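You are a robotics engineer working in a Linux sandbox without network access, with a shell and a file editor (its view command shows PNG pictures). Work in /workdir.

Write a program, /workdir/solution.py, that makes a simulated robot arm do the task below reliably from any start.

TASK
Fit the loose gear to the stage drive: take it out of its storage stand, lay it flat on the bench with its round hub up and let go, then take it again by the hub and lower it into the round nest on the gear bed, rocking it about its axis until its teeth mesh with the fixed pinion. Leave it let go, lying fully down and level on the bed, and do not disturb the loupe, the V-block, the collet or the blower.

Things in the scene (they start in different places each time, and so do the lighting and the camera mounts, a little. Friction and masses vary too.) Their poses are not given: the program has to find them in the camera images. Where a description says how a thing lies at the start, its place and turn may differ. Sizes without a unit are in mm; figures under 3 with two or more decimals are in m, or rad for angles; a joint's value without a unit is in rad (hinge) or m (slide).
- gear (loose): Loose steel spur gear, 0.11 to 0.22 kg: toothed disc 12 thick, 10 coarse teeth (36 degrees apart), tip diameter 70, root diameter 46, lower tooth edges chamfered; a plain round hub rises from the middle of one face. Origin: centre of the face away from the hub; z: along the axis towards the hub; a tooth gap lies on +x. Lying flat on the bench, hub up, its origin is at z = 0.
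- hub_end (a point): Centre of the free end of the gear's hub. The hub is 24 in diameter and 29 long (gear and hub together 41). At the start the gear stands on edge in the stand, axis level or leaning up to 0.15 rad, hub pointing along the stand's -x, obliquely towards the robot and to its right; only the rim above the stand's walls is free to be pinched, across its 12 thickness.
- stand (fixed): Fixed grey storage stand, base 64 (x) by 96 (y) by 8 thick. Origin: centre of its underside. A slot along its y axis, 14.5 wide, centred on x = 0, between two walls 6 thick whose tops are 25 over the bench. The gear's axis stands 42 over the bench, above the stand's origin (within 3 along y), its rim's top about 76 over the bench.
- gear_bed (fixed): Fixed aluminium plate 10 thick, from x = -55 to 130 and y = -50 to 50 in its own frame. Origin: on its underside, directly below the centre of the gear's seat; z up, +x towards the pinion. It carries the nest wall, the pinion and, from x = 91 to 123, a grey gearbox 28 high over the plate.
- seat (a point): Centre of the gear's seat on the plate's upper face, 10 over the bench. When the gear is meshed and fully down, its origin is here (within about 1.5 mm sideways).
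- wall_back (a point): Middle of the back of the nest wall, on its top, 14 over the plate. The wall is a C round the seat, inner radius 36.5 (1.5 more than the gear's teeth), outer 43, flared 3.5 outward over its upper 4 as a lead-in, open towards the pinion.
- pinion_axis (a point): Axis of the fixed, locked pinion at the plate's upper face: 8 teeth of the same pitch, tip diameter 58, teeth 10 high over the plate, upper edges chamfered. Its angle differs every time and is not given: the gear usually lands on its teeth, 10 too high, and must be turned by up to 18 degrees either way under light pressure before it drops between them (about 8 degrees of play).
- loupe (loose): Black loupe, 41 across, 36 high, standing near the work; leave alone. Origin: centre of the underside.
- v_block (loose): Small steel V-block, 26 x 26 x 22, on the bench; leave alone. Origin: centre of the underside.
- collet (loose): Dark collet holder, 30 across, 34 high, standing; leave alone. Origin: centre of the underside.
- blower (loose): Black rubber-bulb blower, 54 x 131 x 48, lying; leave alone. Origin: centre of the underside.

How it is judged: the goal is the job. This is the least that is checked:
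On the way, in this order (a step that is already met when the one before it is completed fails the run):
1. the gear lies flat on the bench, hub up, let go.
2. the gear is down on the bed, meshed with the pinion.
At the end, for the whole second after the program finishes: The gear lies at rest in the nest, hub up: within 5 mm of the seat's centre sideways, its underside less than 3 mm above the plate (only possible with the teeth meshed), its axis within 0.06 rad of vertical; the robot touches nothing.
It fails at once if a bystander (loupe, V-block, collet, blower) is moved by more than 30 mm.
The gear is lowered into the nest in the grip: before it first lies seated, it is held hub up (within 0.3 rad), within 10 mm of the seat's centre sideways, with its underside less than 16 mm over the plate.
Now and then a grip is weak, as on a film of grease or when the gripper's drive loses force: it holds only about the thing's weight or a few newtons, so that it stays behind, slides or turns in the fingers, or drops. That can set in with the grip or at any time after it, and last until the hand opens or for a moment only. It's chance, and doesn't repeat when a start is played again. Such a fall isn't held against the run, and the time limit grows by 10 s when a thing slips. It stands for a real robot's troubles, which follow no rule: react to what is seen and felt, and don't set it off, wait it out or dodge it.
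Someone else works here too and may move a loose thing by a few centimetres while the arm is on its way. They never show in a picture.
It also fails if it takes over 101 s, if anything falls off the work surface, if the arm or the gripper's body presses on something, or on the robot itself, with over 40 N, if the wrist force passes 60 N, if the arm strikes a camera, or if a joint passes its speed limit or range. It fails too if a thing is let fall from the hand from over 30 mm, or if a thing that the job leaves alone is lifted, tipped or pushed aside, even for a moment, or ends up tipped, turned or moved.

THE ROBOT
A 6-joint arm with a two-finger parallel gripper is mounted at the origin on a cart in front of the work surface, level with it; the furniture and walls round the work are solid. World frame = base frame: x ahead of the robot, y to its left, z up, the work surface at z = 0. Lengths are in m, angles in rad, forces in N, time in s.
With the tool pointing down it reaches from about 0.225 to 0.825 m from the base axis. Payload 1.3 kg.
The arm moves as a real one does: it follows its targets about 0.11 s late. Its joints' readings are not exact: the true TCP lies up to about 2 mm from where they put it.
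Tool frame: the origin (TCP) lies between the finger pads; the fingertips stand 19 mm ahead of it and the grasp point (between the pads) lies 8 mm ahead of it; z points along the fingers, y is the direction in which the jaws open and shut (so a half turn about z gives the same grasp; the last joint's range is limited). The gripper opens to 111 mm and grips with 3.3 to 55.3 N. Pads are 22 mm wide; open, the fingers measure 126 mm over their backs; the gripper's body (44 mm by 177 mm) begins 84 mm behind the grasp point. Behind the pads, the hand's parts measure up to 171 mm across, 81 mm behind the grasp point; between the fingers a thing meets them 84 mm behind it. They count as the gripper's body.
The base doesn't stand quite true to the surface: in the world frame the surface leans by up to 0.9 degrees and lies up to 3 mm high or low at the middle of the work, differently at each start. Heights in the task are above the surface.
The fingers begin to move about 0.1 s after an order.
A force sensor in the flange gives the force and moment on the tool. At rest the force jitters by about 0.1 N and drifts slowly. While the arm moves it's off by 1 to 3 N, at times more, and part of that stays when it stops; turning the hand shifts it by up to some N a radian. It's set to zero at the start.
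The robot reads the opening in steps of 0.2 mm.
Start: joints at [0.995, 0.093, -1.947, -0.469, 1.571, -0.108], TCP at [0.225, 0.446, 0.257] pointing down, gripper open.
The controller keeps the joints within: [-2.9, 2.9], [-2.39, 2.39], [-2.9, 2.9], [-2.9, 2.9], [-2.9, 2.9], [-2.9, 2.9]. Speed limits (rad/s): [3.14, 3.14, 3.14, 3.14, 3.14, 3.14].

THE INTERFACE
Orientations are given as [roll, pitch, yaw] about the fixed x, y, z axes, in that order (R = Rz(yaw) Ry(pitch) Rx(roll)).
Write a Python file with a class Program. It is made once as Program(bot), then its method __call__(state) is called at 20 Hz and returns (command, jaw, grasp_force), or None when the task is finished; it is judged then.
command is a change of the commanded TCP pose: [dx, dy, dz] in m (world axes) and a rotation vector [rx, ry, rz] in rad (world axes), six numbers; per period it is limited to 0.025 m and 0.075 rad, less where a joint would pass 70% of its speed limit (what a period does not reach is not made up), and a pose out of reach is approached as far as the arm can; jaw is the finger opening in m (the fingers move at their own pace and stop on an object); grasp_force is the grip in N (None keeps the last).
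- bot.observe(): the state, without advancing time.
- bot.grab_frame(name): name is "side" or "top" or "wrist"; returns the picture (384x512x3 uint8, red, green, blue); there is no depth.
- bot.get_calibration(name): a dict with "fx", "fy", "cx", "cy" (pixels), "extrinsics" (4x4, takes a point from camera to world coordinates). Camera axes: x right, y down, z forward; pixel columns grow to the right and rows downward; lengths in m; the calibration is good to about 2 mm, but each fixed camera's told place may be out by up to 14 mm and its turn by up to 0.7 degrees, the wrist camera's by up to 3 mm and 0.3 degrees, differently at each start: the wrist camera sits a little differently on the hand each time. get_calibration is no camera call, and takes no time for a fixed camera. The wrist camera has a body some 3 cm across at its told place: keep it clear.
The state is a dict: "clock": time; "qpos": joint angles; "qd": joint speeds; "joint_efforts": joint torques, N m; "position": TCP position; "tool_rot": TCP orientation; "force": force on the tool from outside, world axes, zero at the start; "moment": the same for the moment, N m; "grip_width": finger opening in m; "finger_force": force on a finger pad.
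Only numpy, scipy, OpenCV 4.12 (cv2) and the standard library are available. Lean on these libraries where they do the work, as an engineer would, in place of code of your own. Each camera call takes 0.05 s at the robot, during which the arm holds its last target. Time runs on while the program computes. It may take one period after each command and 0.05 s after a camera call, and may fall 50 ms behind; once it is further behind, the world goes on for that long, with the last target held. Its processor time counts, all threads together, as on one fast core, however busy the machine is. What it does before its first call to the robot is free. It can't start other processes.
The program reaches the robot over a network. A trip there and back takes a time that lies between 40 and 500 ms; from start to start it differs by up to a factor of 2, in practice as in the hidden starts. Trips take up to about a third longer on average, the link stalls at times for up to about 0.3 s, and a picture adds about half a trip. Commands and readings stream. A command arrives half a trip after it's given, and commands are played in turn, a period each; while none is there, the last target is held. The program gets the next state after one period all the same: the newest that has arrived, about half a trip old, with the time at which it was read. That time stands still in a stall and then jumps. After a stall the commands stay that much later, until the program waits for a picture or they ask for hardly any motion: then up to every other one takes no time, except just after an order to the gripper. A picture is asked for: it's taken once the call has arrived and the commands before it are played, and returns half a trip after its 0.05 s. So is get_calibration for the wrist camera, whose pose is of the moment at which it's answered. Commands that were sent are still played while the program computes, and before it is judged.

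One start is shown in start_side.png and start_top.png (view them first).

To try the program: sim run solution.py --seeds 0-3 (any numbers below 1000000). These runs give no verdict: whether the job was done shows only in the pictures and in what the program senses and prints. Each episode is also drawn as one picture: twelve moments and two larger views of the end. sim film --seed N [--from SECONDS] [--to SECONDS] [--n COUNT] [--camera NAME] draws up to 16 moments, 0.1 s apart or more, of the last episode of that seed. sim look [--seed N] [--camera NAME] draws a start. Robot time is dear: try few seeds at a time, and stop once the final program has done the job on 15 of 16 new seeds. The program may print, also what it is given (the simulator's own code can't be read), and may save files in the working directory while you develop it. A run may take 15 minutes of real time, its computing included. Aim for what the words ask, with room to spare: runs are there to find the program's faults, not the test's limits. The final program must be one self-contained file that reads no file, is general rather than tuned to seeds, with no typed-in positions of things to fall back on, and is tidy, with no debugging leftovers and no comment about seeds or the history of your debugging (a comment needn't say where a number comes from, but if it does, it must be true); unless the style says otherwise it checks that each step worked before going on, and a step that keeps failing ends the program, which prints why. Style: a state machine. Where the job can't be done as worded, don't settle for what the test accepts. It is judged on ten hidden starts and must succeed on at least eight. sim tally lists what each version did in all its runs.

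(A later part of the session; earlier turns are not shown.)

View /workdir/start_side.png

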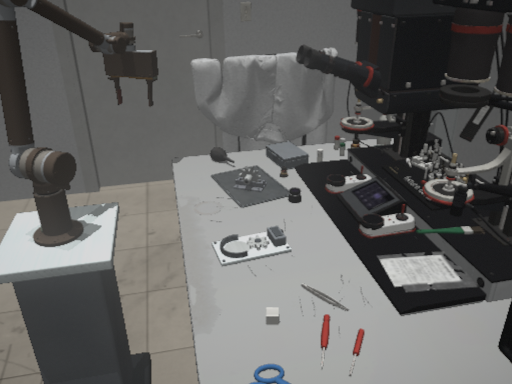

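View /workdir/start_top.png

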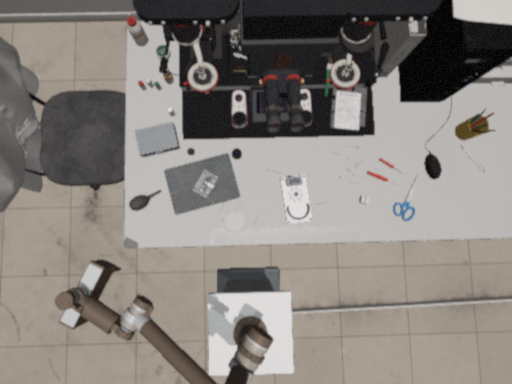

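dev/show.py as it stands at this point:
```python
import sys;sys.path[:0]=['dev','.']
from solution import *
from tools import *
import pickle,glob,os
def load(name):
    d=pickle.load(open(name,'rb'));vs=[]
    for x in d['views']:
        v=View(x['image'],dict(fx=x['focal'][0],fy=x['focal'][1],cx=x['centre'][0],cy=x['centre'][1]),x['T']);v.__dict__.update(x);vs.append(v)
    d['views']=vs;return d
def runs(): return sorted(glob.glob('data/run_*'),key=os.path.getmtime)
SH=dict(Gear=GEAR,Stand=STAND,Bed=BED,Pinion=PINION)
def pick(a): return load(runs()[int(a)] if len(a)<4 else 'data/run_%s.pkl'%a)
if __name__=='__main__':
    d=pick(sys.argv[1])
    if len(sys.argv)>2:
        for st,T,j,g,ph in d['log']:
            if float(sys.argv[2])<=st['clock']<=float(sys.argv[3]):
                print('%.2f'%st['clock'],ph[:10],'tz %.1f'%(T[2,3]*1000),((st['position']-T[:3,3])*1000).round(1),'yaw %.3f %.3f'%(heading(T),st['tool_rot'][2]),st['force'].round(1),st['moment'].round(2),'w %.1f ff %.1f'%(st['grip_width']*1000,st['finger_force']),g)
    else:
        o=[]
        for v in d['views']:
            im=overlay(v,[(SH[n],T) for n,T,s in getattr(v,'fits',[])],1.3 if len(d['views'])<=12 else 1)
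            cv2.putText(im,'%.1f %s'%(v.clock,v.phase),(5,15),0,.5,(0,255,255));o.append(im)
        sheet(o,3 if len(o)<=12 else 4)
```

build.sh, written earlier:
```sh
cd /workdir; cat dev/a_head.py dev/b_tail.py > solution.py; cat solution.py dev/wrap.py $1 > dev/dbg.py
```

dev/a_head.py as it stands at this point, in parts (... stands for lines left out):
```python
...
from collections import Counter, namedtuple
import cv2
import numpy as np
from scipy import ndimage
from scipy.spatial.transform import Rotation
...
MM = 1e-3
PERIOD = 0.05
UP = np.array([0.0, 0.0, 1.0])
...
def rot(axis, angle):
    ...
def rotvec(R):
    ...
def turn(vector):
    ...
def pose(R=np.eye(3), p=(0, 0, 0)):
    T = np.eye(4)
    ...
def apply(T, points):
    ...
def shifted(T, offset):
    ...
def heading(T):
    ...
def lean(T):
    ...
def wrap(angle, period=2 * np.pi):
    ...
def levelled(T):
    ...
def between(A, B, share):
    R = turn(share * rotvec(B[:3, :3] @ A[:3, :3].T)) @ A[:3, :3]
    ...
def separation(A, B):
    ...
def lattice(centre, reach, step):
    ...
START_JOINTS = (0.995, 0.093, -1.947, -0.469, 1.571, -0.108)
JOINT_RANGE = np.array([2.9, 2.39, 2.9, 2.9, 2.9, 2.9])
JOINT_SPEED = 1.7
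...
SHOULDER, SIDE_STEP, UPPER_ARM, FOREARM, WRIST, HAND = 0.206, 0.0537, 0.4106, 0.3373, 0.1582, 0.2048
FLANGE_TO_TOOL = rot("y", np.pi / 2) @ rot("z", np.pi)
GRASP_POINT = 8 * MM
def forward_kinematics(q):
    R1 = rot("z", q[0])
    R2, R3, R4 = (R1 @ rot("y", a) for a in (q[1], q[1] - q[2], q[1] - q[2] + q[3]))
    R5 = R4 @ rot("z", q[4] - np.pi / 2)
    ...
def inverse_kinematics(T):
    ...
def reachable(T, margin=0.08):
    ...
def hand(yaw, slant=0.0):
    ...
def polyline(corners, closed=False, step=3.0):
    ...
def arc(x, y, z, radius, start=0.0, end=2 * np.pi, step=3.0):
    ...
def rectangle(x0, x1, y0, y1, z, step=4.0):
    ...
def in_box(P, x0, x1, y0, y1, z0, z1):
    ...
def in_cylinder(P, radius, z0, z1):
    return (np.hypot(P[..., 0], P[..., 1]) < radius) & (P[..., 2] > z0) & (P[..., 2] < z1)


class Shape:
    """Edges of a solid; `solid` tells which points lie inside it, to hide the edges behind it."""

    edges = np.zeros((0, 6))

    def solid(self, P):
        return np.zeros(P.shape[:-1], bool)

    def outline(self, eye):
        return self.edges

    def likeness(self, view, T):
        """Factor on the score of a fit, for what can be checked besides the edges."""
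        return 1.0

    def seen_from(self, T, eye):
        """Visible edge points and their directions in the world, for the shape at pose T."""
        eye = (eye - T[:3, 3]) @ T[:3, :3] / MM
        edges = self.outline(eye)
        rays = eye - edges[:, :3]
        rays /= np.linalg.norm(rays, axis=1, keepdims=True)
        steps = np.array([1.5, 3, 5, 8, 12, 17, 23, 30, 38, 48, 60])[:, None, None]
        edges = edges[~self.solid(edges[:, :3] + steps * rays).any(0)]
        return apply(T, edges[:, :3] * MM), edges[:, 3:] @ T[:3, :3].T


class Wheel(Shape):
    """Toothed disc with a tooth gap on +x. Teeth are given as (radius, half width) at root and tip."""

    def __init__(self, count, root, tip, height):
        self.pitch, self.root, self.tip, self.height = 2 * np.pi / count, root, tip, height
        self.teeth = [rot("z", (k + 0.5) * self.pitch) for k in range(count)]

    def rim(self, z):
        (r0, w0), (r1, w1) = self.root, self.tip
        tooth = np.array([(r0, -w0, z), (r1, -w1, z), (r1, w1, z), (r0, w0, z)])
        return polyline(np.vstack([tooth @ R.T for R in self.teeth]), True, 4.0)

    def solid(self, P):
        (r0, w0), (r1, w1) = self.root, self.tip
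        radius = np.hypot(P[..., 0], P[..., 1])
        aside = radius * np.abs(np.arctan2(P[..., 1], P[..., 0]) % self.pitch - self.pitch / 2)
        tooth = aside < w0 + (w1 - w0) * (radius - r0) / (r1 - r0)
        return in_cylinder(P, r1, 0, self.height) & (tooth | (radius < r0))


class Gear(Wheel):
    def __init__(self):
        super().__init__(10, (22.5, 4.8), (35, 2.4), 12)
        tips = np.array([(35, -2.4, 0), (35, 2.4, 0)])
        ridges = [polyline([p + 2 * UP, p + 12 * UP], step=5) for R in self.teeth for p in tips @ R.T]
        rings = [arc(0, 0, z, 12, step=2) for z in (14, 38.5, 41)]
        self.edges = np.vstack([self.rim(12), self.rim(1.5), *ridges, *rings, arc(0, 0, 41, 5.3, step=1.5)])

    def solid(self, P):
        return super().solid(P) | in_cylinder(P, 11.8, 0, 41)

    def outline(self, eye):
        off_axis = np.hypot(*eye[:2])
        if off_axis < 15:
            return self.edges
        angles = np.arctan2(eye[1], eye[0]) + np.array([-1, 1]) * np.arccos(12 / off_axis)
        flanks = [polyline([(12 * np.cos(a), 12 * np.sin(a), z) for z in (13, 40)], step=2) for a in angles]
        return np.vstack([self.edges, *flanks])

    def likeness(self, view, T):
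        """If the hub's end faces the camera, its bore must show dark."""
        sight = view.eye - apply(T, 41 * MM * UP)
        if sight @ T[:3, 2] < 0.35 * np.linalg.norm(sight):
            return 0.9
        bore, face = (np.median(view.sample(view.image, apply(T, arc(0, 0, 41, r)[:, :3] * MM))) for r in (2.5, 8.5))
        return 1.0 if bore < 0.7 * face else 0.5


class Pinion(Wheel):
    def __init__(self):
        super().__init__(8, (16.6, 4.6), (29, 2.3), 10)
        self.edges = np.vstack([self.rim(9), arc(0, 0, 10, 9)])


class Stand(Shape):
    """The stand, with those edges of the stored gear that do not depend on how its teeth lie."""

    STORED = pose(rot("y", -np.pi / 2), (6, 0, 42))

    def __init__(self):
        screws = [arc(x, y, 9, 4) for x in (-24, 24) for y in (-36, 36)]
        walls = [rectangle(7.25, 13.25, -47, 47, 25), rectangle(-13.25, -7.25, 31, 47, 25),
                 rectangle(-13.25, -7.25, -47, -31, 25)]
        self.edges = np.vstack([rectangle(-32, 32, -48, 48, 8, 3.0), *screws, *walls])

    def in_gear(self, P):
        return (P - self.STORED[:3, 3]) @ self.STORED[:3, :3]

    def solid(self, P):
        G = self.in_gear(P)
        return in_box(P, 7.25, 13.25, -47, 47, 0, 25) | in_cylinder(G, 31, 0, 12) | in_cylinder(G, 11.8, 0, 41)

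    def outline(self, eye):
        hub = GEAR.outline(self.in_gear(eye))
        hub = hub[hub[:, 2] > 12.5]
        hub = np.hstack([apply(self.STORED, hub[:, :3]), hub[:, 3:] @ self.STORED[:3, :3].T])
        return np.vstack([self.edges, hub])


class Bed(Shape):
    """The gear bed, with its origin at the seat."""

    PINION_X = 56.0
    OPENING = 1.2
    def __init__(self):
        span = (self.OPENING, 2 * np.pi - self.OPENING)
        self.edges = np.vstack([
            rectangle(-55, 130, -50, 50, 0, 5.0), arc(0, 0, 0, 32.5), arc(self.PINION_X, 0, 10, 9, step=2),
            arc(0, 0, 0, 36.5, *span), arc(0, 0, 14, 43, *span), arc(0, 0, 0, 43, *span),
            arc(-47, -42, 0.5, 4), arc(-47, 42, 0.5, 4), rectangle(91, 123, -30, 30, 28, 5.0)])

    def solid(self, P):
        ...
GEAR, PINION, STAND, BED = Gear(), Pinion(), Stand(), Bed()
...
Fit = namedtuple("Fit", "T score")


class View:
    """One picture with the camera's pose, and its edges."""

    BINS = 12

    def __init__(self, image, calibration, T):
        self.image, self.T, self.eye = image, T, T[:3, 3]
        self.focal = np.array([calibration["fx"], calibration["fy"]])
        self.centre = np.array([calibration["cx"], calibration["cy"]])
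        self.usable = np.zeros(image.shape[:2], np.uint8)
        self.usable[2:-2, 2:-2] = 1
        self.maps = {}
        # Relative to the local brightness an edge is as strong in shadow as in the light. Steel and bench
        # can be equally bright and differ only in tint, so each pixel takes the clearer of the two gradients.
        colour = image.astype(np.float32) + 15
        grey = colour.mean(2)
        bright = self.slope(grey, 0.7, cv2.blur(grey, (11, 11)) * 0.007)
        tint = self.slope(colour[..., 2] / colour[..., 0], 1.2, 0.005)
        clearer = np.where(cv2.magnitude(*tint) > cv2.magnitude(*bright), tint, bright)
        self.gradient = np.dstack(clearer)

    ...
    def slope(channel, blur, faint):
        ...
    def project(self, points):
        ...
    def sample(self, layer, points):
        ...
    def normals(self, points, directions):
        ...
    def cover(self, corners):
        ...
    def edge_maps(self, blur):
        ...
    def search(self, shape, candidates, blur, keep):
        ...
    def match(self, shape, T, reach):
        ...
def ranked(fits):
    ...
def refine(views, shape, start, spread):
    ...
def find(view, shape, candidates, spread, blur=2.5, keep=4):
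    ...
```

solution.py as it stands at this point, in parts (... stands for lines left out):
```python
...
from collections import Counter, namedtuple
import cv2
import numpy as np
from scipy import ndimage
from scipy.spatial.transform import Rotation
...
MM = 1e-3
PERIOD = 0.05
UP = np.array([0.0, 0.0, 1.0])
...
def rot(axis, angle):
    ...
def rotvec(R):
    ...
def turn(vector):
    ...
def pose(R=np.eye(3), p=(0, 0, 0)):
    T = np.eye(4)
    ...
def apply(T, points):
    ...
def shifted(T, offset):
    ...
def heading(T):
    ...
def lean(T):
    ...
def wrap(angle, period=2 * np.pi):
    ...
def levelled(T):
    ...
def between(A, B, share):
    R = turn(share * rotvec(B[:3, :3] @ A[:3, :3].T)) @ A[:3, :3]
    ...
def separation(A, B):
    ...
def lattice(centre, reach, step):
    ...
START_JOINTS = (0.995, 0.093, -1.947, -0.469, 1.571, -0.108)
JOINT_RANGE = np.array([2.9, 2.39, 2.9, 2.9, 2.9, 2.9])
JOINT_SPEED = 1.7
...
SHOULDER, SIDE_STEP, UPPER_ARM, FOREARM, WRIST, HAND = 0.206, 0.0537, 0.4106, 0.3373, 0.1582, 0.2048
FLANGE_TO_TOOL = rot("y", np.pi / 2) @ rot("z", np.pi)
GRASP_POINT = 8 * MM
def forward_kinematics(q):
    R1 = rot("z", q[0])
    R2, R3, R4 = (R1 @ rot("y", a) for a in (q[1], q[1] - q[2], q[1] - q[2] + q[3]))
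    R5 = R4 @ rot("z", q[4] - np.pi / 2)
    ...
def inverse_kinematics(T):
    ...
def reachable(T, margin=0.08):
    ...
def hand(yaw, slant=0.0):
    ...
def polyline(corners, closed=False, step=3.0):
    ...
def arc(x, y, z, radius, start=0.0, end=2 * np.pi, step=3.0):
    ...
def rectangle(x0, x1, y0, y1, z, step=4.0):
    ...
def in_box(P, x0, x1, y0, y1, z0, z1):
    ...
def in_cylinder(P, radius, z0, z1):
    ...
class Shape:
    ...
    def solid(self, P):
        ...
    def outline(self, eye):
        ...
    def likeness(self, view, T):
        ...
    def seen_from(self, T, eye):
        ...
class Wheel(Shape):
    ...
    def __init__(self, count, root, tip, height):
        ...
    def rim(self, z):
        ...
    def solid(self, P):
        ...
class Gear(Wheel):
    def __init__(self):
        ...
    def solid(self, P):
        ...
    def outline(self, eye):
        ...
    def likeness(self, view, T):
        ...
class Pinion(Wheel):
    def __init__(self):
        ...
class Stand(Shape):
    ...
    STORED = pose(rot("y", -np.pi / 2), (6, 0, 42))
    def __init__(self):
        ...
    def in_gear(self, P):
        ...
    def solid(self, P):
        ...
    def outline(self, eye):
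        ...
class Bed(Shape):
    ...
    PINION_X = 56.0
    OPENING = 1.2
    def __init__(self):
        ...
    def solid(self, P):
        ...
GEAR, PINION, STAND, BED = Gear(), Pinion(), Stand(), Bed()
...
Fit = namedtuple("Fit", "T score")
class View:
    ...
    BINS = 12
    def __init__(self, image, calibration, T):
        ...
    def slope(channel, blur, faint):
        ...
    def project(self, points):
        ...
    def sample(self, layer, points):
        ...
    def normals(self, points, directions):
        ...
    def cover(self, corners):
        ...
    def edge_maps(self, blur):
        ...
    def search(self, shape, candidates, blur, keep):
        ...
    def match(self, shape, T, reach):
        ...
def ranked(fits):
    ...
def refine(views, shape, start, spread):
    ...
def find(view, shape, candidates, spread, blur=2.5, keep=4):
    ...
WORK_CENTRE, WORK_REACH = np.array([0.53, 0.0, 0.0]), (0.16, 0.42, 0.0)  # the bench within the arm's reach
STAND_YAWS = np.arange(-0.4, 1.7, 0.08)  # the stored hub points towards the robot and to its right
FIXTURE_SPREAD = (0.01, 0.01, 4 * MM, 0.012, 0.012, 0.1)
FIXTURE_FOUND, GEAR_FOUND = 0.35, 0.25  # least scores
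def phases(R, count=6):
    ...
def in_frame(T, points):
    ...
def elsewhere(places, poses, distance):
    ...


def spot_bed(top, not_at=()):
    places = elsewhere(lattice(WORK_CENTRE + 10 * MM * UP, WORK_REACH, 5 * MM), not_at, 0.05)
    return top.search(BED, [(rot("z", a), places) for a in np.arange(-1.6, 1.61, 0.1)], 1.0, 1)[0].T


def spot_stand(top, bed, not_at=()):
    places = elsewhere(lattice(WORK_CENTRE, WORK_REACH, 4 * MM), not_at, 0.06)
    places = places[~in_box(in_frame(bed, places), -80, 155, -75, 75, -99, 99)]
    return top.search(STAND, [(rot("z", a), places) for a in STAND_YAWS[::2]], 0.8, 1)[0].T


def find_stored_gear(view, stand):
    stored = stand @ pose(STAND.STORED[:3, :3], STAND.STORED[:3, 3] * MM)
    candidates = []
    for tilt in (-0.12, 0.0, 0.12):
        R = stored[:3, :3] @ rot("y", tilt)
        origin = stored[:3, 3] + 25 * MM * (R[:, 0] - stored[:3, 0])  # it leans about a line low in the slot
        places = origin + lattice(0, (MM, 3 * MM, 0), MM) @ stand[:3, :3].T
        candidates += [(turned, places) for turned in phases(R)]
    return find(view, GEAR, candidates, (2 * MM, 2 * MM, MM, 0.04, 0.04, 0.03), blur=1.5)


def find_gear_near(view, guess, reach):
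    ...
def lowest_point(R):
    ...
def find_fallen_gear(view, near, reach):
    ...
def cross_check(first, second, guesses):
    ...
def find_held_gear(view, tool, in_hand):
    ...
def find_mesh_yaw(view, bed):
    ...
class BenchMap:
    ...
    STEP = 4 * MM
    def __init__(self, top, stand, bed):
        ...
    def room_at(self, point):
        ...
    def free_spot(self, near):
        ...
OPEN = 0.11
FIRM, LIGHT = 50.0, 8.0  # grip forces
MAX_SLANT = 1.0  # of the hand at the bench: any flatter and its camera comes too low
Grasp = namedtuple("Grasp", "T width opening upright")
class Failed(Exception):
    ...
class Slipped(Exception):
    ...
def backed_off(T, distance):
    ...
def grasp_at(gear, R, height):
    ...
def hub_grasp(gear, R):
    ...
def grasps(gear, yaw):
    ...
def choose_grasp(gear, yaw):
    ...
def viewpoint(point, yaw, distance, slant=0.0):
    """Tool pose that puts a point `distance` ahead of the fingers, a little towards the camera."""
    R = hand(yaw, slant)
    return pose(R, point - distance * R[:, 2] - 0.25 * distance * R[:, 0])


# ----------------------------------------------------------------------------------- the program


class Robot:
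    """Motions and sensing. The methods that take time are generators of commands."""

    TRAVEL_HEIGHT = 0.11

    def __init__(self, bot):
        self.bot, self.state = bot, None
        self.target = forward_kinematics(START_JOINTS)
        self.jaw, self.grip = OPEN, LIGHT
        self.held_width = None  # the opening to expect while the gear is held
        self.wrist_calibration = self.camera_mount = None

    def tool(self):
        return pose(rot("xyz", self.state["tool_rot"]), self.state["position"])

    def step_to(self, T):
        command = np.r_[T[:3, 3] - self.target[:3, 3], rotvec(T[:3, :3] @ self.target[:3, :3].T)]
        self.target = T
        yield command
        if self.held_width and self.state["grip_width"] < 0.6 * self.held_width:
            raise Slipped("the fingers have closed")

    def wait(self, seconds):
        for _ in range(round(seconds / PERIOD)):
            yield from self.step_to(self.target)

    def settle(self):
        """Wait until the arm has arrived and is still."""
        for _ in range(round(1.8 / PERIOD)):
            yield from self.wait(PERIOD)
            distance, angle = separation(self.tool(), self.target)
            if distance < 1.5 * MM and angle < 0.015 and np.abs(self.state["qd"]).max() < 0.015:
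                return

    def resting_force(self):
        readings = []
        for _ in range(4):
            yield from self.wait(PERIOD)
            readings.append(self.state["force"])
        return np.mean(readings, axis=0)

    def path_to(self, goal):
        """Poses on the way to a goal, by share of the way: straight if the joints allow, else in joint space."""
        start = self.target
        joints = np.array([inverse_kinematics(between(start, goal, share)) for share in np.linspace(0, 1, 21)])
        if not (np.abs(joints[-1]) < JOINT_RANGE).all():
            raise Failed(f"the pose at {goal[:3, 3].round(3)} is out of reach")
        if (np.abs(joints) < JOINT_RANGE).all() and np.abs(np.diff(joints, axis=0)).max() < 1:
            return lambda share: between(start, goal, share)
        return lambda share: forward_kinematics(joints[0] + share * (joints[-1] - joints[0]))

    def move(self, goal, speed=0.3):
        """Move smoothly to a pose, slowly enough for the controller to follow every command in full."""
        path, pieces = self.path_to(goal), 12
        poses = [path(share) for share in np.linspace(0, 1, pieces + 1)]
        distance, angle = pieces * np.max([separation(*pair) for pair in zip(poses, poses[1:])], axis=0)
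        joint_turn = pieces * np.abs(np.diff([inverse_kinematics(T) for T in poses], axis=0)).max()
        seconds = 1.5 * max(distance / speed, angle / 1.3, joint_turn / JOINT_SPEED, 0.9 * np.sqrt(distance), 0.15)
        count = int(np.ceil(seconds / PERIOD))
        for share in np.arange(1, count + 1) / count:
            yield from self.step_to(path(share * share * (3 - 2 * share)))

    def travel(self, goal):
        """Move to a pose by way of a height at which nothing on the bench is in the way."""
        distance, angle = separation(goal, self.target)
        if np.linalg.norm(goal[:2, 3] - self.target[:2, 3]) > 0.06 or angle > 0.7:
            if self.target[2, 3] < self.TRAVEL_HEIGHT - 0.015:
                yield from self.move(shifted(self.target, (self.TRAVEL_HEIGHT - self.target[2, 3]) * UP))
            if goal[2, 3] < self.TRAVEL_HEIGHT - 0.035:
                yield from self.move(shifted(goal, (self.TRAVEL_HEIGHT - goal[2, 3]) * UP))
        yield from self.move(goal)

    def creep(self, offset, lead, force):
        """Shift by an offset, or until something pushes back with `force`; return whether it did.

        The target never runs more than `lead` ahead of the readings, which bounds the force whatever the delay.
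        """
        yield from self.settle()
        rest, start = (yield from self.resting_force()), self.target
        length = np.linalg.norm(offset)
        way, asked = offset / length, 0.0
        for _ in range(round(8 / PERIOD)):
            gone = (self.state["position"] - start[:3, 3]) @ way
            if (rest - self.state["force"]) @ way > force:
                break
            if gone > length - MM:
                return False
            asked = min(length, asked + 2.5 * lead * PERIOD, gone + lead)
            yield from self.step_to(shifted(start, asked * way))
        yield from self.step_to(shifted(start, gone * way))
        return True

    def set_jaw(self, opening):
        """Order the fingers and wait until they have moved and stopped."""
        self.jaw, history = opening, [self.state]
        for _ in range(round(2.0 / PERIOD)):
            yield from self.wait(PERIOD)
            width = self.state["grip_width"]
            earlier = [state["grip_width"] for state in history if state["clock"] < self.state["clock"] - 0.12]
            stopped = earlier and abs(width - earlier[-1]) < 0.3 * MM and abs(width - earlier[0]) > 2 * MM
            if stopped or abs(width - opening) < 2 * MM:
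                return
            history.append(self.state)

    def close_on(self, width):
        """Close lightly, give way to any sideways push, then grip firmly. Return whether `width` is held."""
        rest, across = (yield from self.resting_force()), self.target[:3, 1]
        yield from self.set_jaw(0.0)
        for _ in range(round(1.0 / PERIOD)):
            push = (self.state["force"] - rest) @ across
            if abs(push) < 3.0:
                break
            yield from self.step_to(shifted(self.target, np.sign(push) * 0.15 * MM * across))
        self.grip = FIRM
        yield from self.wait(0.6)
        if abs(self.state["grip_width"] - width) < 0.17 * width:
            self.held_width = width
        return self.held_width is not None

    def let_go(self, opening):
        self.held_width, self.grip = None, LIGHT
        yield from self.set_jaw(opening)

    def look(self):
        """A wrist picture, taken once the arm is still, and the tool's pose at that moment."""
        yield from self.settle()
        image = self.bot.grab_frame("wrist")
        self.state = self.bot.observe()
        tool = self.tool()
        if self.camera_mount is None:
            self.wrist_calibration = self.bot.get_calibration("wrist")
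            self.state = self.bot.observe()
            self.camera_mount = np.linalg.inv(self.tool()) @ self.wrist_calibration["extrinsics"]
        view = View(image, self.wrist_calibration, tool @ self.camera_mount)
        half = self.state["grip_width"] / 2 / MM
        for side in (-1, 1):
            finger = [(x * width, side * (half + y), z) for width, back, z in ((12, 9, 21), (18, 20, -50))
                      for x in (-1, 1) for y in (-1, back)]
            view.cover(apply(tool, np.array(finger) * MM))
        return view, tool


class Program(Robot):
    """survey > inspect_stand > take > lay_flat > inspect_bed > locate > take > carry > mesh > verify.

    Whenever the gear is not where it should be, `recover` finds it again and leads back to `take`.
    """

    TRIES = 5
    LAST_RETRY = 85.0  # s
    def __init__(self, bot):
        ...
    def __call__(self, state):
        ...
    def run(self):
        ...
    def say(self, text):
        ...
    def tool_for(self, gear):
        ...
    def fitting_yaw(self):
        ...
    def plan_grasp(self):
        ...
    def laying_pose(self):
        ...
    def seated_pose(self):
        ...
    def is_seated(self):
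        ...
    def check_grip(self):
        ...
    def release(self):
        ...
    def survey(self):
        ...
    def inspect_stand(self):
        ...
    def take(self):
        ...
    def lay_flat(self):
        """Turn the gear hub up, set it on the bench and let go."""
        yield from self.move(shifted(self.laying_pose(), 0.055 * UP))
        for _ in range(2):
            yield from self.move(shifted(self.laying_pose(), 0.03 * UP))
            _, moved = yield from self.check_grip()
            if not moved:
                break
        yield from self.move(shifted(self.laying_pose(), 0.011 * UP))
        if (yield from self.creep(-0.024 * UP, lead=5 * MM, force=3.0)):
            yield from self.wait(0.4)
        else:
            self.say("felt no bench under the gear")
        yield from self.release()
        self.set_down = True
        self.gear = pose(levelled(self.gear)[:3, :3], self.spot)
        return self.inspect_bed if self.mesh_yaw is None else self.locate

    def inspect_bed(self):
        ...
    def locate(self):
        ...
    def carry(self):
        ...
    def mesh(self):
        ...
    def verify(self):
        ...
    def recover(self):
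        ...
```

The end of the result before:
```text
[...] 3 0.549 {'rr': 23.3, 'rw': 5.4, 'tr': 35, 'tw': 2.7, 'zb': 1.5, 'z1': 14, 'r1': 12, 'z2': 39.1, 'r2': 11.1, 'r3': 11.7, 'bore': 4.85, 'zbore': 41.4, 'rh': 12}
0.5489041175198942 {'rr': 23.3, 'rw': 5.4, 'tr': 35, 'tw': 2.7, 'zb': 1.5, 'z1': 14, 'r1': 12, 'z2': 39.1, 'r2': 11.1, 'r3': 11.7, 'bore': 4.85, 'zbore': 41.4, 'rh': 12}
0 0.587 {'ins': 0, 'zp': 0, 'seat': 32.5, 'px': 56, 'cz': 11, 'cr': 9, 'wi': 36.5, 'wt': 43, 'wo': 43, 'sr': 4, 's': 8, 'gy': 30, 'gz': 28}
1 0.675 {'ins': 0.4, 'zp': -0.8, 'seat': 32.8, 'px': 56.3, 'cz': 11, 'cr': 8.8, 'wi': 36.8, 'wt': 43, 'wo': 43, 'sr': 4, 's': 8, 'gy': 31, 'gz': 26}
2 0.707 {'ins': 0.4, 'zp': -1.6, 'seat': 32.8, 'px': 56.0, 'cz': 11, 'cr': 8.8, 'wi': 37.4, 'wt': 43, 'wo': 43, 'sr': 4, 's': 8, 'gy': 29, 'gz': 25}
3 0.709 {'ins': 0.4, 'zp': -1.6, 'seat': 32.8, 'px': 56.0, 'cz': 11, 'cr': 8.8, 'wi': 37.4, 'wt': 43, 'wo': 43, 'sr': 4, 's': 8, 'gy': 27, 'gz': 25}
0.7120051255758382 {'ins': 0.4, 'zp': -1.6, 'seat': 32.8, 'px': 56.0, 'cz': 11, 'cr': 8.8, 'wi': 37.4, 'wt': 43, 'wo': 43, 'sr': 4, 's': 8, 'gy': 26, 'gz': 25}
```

```bash
cd /workdir; python3 - <<'E'
s=open('/workdir/dev/a_head.py').read()
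s=s.replace("(22.5, 4.8), (35, 2.4), 12)","(23, 5.4), (35, 2.7), 12)").replace("[(35, -2.4, 0), (35, 2.4, 0)]","[(35, -2.7, 0), (35, 2.7, 0)]")
s=s.replace("rings = [arc(0, 0, z, 12, step=2) for z in (14, 38.5, 41)]","rings = [arc(0, 0, z, r, step=2) for z, r in ((14, 12), (39, 11.4), (41, 11.7))]")
s=s.replace("arc(0, 0, 41, 5.3, step=1.5)","arc(0, 0, 41.2, 4.9, step=1.5)").replace("in_cylinder(P, 11.8, 0, 41)","in_cylinder(P, 11.3, 0, 41)").replace("in_cylinder(G, 11.8, 0, 41)","in_cylinder(G, 11.3, 0, 41)")
s=s.replace('''            rectangle(-55, 130, -50, 50, 0, 5.0), arc(0, 0, 0, 32.5), arc(self.PINION_X, 0, 10, 9, step=2),
            arc(0, 0, 0, 36.5, *span), arc(0, 0, 14, 43, *span), arc(0, 0, 0, 43, *span),
            arc(-47, -42, 0.5, 4), arc(-47, 42, 0.5, 4), rectangle(91, 123, -30, 30, 28, 5.0)])''','''            rectangle(-54.6, 129.6, -49.6, 49.6, -1, 5.0), arc(0, 0, 0, 32.8), arc(self.PINION_X, 0, 11, 8.8, step=2),
            arc(0, 0, 0, 37, *span), arc(0, 0, 14, 43, *span), arc(0, 0, 0, 43, *span),
            *(arc(x, y, 0.5, 4) for x in (-47, 122) for y in (-42, 42)), rectangle(91, 123, -29, 29, 26, 5.0)])''')
s=s.replace("OPENING = 1.2","OPENING = 1.25").replace("arc(0, 0, 10, 9)])","arc(0, 0, 11, 8.8)])")
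open('/workdir/dev/a_head.py','w').write(s)
E
sh dev/build.sh
cat > dev/t3.py <<'E'
import sys;sys.path[:0]=['dev','.']
from show import *
for r in runs():
  d=load(r);print(r)
  for v in d['views']:
    f=[x for x in getattr(v,'fits',[]) if x[0]=='Gear'];line='%5.1f %-13s'%(v.clock,v.phase)
    if v.phase in('inspect_bed','carry','verify','mesh','recover'):
        b=[refine([v],BED,shifted(d['bed'],dz*MM*UP),FIXTURE_SPREAD) for dz in(-3,3)];line+=' bed '+' '.join('%.1f(%.2f)'%(x.T[2,3]/MM,x.score) for x in b)
    else: line+=' '*24
    if f:
        T=f[0][1];ray=v.eye-T[:3,3];ray/=np.linalg.norm(ray)
        g=[refine([v],GEAR,shifted(T,dz*MM*ray),(.005,)*3+(.04,)*3) for dz in(-5,-2,2,5)];line+=' gear '+' '.join('%.1f(%.2f)'%(x.T[2,3]/MM,x.score) for x in g)+'  lean %.3f'%lean(ranked(g)[0].T)
        if v.phase in('carry','lay_flat') and hasattr(v,'in_hand'): line+='  expected %.1f'%((v.tool@v.in_hand)[2,3]/MM)
    print(line)
E
python3 dev/t3.py
```

```text
data/run_21358978.pkl
  4.2 inspect_stand                         gear 38.3(0.43) 40.0(0.42) 45.0(0.41) 46.9(0.41)  lean 1.690
  6.4 take_from_stand                         gear 40.1(0.34) 41.7(0.34) 42.8(0.36) 45.9(0.39)  lean 1.724
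 13.7 lay_flat                              gear 20.5(0.30) 21.8(0.37) 21.9(0.37) 22.1(0.37)  lean 0.062  expected 20.8
 20.4 inspect_bed   bed 11.7(0.78) 11.9(0.79)
 22.7 take_by_hub                           gear 2.4(0.64) 3.0(0.63) 4.0(0.63) 4.9(0.63)  lean 0.007
 24.4 take_by_hub                           gear 3.0(0.61) 3.6(0.61) 4.1(0.62) 4.6(0.61)  lean 0.010
 30.7 carry         bed 11.9(0.60) 12.1(0.60) gear 32.1(0.40) 32.5(0.40) 33.1(0.40) 34.1(0.39)  lean 0.012  expected 33.4
 37.5 mesh          bed 12.0(0.59) 12.1(0.59) gear 12.0(0.39) 12.2(0.39) 12.5(0.39) 12.8(0.38)  lean 0.012
 39.8 mesh          bed 11.8(0.62) 11.9(0.62) gear 11.1(0.59) 11.6(0.58) 12.3(0.58) 12.9(0.58)  lean 0.008
data/run_21407334.pkl
  4.1 inspect_stand                         gear 33.6(0.38) 35.4(0.37) 38.1(0.37) 40.4(0.35)  lean 1.687
  6.9 take                                  gear 31.8(0.39) 33.3(0.38) 37.8(0.37) 38.9(0.38)  lean 1.729
 15.8 lay_flat                              gear 22.4(0.31) 24.7(0.34) 25.0(0.31) 26.0(0.42)  lean 0.008  expected 25.4
 24.0 inspect_bed   bed 9.7(0.78) 9.8(0.78)
 26.0 locate                                gear 1.3(0.72) 2.0(0.73) 2.6(0.73) 3.0(0.73)  lean 0.010
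 27.6 take                                  gear 0.7(0.73) 1.2(0.73) 1.8(0.74) 2.2(0.74)  lean 0.010
 34.8 carry         bed 9.5(0.67) 9.7(0.67) gear 36.9(0.55) 37.3(0.56) 37.8(0.55) 38.2(0.54)  lean 0.028  expected 35.9
 42.1 verify        bed 9.9(0.70) 10.1(0.70) gear 9.6(0.68) 10.0(0.68) 10.6(0.68) 11.1(0.68)  lean 0.014
data/run_21407363.pkl
  4.4 inspect_stand                         gear 34.2(0.44) 36.0(0.45) 37.7(0.45) 39.7(0.44)  lean 1.698
  6.8 take                                  gear 38.7(0.39) 39.3(0.39) 40.0(0.39) 41.6(0.37)  lean 1.742
 15.2 lay_flat                              gear 26.3(0.27) 26.5(0.28) 27.7(0.36) 28.8(0.33)  lean 0.027  expected 25.9
 23.9 inspect_bed   bed 7.6(0.77) 7.7(0.76)
 25.8 locate                                gear -1.9(0.63) -0.9(0.64) 0.0(0.64) 0.7(0.64)  lean 0.010
 27.3 take                                  gear -1.5(0.65) -0.7(0.65) 0.0(0.65) 0.7(0.65)  lean 0.007
 34.9 carry         bed 7.2(0.68) 7.4(0.67) gear 28.4(0.51) 30.0(0.52) 30.9(0.53) 31.3(0.53)  lean 0.004  expected 33.2
 41.8 verify        bed 7.4(0.65) 7.5(0.65) gear 7.0(0.66) 7.8(0.67) 8.8(0.67) 9.5(0.66)  lean 0.009
data/run_21411615.pkl
  4.6 inspect_stand                         gear 35.2(0.34) 40.0(0.35) 42.7(0.39) 44.2(0.40)  lean 1.697
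  7.2 take                                  gear 42.4(0.39) 42.8(0.39) 44.2(0.40) 45.3(0.39)  lean 1.730
 16.4 lay_flat                              gear 25.7(0.51) 25.7(0.51) 26.5(0.39) 27.2(0.35)  lean 0.055  expected 27.7
 25.6 inspect_bed   bed 10.9(0.82) 11.0(0.82)
 27.7 locate                                gear 0.1(0.66) 0.9(0.66) 1.5(0.66) 2.1(0.67)  lean 0.013
 29.8 take                                  gear 0.7(0.73) 1.2(0.72) 1.7(0.74) 2.0(0.74)  lean 0.010
 38.1 carry         bed 10.7(0.71) 10.9(0.71) gear 34.0(0.57) 34.3(0.57) 34.6(0.57) 35.1(0.57)  lean 0.018  expected 36.1
 44.8 verify        bed 11.0(0.74) 11.1(0.74) gear 11.0(0.70) 11.5(0.71) 12.0(0.71) 12.4(0.70)  lean 0.011
 48.6 recover       bed 9.7(0.73) 9.9(0.73) gear 11.0(0.58) 13.1(0.58) 15.7(0.57) 17.6(0.56)  lean 0.044
 52.3 recover       bed 10.3(0.70) 10.7(0.70) gear 10.5(0.66) 11.5(0.65) 12.7(0.65) 13.5(0.65)  lean 0.032
 55.5 take                                  gear 10.9(0.70) 11.3(0.69) 11.8(0.70) 12.2(0.70)  lean 0.013
 62.4 carry         bed 10.7(0.71) 10.9(0.71) gear 34.8(0.58) 35.1(0.58) 35.6(0.58) 36.2(0.57)  lean 0.018  expected 35.3
 82.7 verify        bed 11.1(0.75) 11.2(0.75) gear 10.5(0.69) 11.0(0.69) 11.5(0.68) 12.1(0.68)  lean 0.006
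```

```bash
cd /workdir; mkdir -p data/top; for k in $(seq 6 21); do cp pics/look_$k.png data/top/s$((k-6)).png; done; for s in $(seq 100 147); do p=$(sim look --seed $s --camera top | sed 's/picture: //'); mv $p data/top/s$s.png; done
python3 - <<'E'
s=open('/workdir/dev/a_head.py').read()
s=s.replace("def __init__(self, image, calibration, T):\n","def __init__(self, image, calibration, T, faint=0.007):\n").replace("* 0.007)","* faint)").replace("1.2, 0.005)","1.2, 0.7 * faint)")
open('/workdir/dev/a_head.py','w').write(s)
E
sh dev/build.sh
cat > dev/t4.py <<'E'
import sys;sys.path[:0]=['dev','.']
from show import *
from multiprocessing import Pool
c=pickle.load(open(glob.glob('data/p1_*')[0],'rb'))[1][0][2]
F=sorted(glob.glob('data/top/*'))
def one(a):
    f,faint=a
    v=View(cv2.imread(f)[...,::-1].copy(),c,c['extrinsics'],faint)
    b=spot_bed(v);s=spot_stand(v,b);b2=spot_bed(v,[b]);s2=spot_stand(v,b,[s])
    sc=lambda sh,T,bl:v.search(sh,[(T[:3,:3],T[None,:3,3])],bl,1)[0].score
    m=BenchMap(v,s,b);p=m.free_spot(s[:3,3])
    o=overlay(v,[(BED,b),(STAND,s),(GEAR,pose(p=p))],1)[130:260,140:370]
    return b,s,sc(BED,b,1.)-sc(BED,b2,1.),sc(STAND,s,.8)-sc(STAND,s2,.8),o,m.room_at(p),p
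with Pool(4) as P:
  for faint in (.012,.03,.02):
    R=P.map(one,[(f,faint) for f in F]);print(faint,np.sort([r[2] for r in R])[:6],np.sort([r[3] for r in R])[:10],np.median([r[3] for r in R]))
sheet([r[4] for r in R],8)
for k in(0,1): A=np.array([np.r_[r[k][:2,3],heading(r[k]),np.hypot(*r[k][:2,3])] for r in R]);print(A.min(0),A.max(0))
print(np.sort([r[5] for r in R])[:8],np.min([r[6] for r in R],0),np.max([r[6] for r in R],0))
E
OMP_NUM_THREADS=1 OPENBLAS_NUM_THREADS=1 python3 dev/t4.py
```

View /workdir/data/m.png

```text
0.012 [0.2168 0.2288 0.238  0.2523 0.2596 0.2692] [-0.044  -0.0379 -0.0192 -0.0187 -0.0159 -0.0135 -0.0124 -0.0123 -0.0111 -0.0102] 0.031643823
0.03 [0.145  0.1566 0.1673 0.1723 0.1802 0.1971] [-0.1083 -0.077  -0.0699 -0.0572 -0.0436 -0.0387 -0.0334 -0.0269 -0.0262 -0.0242] 0.010250285
0.02 [0.1658 0.1846 0.2038 0.2139 0.2151 0.2213] [-0.0677 -0.051  -0.0465 -0.0389 -0.0321 -0.0253 -0.0172 -0.0168 -0.0163 -0.0147] 0.021111801
[ 0.415  -0.3    -0.5     0.4491] [ 0.615  -0.08    0.4     0.6532]
[ 0.466  -0.348   0.08    0.4927] [0.65   0.412  1.52   0.7058]
[0.0759 0.088  0.088  0.088  0.0899 0.0902 0.0912 0.092 ] [ 0.402 -0.08   0.   ] [0.558 0.124 0.   ]
```

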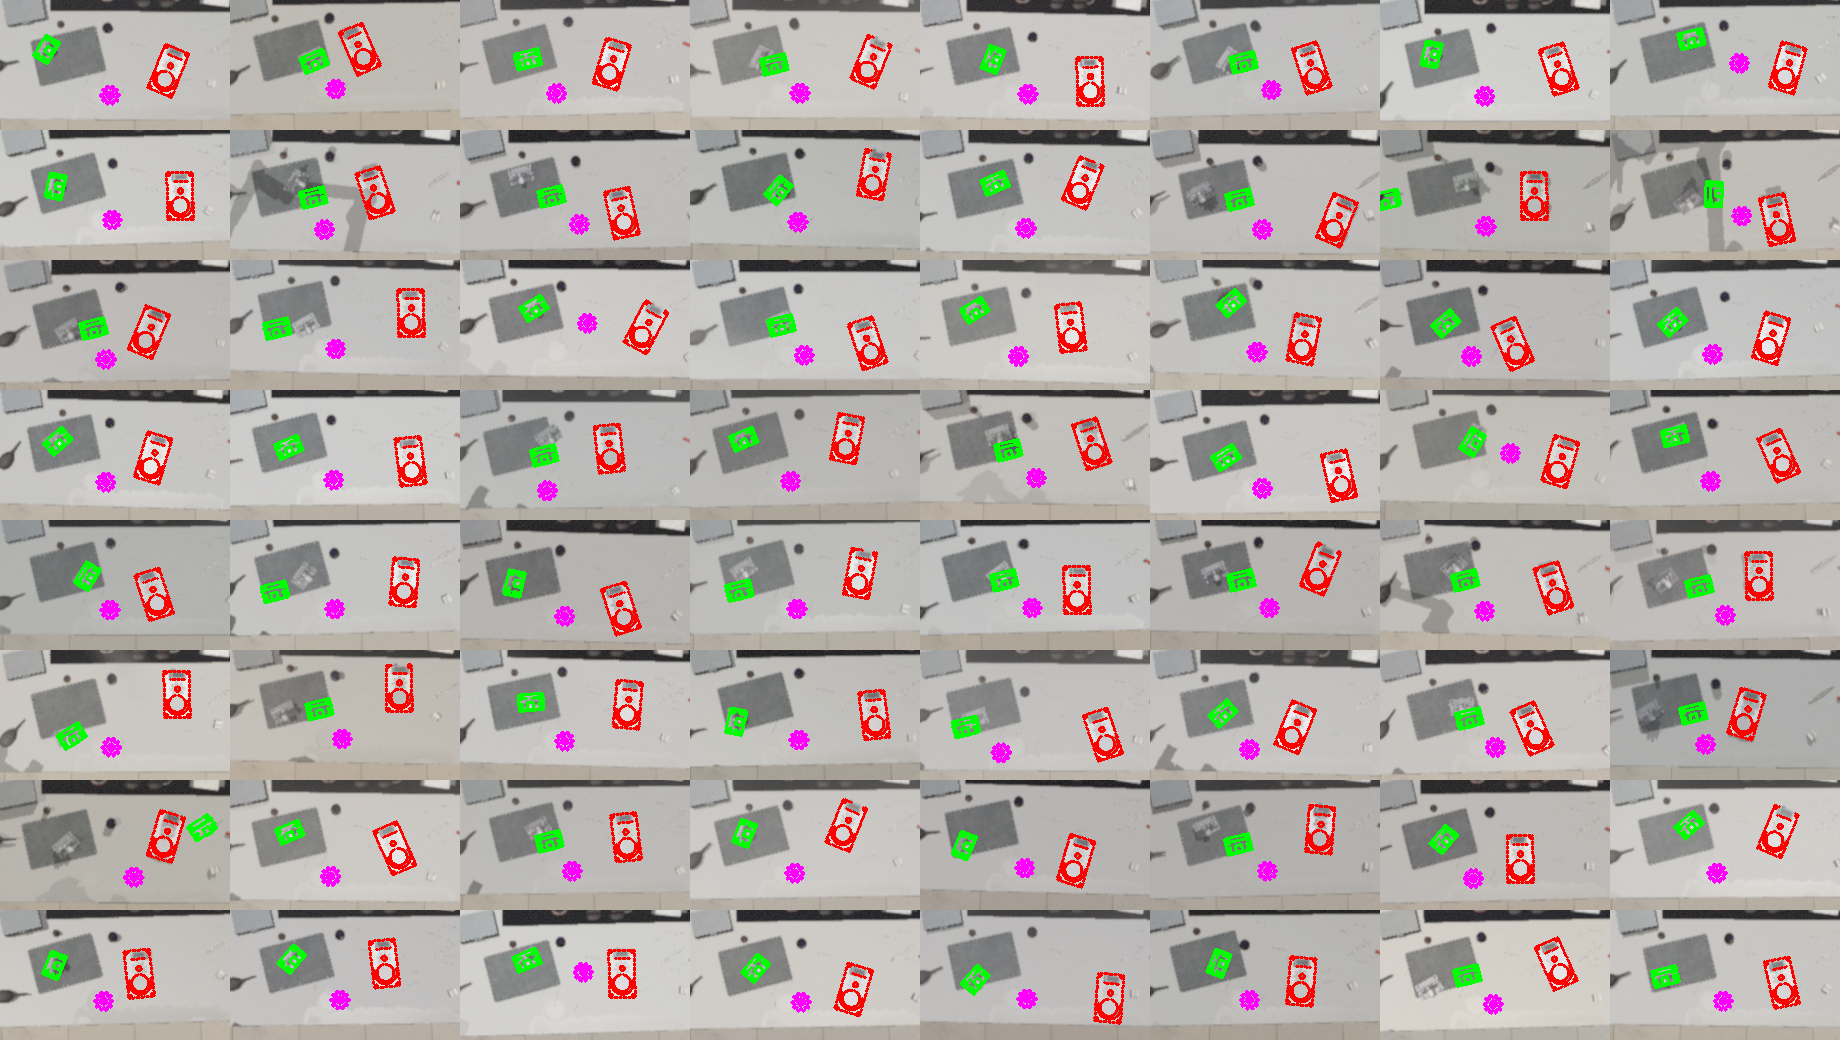

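```bash
cd /workdir; python3 - <<'E'
s=open('/workdir/dev/b_tail.py').read()
i=s.index("def spot_stand");j=s.index("def find_stored_gear")
s=s[:i]+'''def spot_stand(top, bed, not_at=()):
    """From above, the stand is too small for its edges to be told apart: it is the patch most full of detail."""
    places = elsewhere(lattice(WORK_CENTRE, WORK_REACH, 4 * MM), not_at, 0.06)
    places = places[~in_box(in_frame(bed, places), -90, 165, -85, 85, -99, 99)]
    grey = top.image.astype(np.float32).mean(2) + 15
    corners = np.sqrt(np.abs(cv2.cornerMinEigenVal(grey, 3))) / cv2.blur(grey, (11, 11))
    detail = cv2.GaussianBlur(np.minimum(corners, 0.03), (0, 0), 5)
    return pose(rot("z", STAND_YAWS.mean()), places[top.sample(detail, places + 0.02 * UP).argmax()])


'''+s[j:]
open('/workdir/dev/b_tail.py','w').write(s)
s=open('/workdir/dev/a_head.py').read()
s=s.replace("def __init__(self, image, calibration, T, faint=0.007):\n","def __init__(self, image, calibration, T):\n").replace("* faint)\n","* 0.007)\n").replace("1.2, 0.7 * faint)","1.2, 0.005)")
open('/workdir/dev/a_head.py','w').write(s)
s=open('/workdir/dev/t4.py').read()
s=s.replace(",faint)\n    b=",")\n    b=").replace("(.012,.03,.02)","(0,)").replace("sc(STAND,s,.8)-sc(STAND,s2,.8)","dt(s)/dt(s2)").replace("    m=Bench","""    g=v.image.astype('f4').mean(2)+15;D=cv2.GaussianBlur(np.minimum(np.sqrt(np.abs(cv2.cornerMinEigenVal(g,3)))/cv2.blur(g,(11,11)),.03),(0,0),5);dt=lambda T:v.sample(D,T[None,:3,3]+.02*UP).item()
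    m=Bench""")
open('/workdir/dev/t4.py','w').write(s)
E
sh dev/build.sh; OMP_NUM_THREADS=1 OPENBLAS_NUM_THREADS=1 python3 dev/t4.py
```

View /workdir/data/m.png

```text
0 [0.2044 0.2336 0.2369 0.244  0.2523 0.2531] [1.0489 1.0551 1.0766 1.102  1.1092 1.1108 1.1286 1.1297 1.1308 1.1362] 1.2120710092518308
[ 0.41   -0.3    -0.5     0.4491] [ 0.615  -0.075   0.4     0.6532]
[0.462  0.06   0.64   0.4944] [0.642  0.284  0.64   0.6548]
[0.0788 0.0894 0.0899 0.0902 0.0902 0.0912 0.092  0.092 ] [ 0.374 -0.068  0.   ] [0.558 0.256 0.   ]
```

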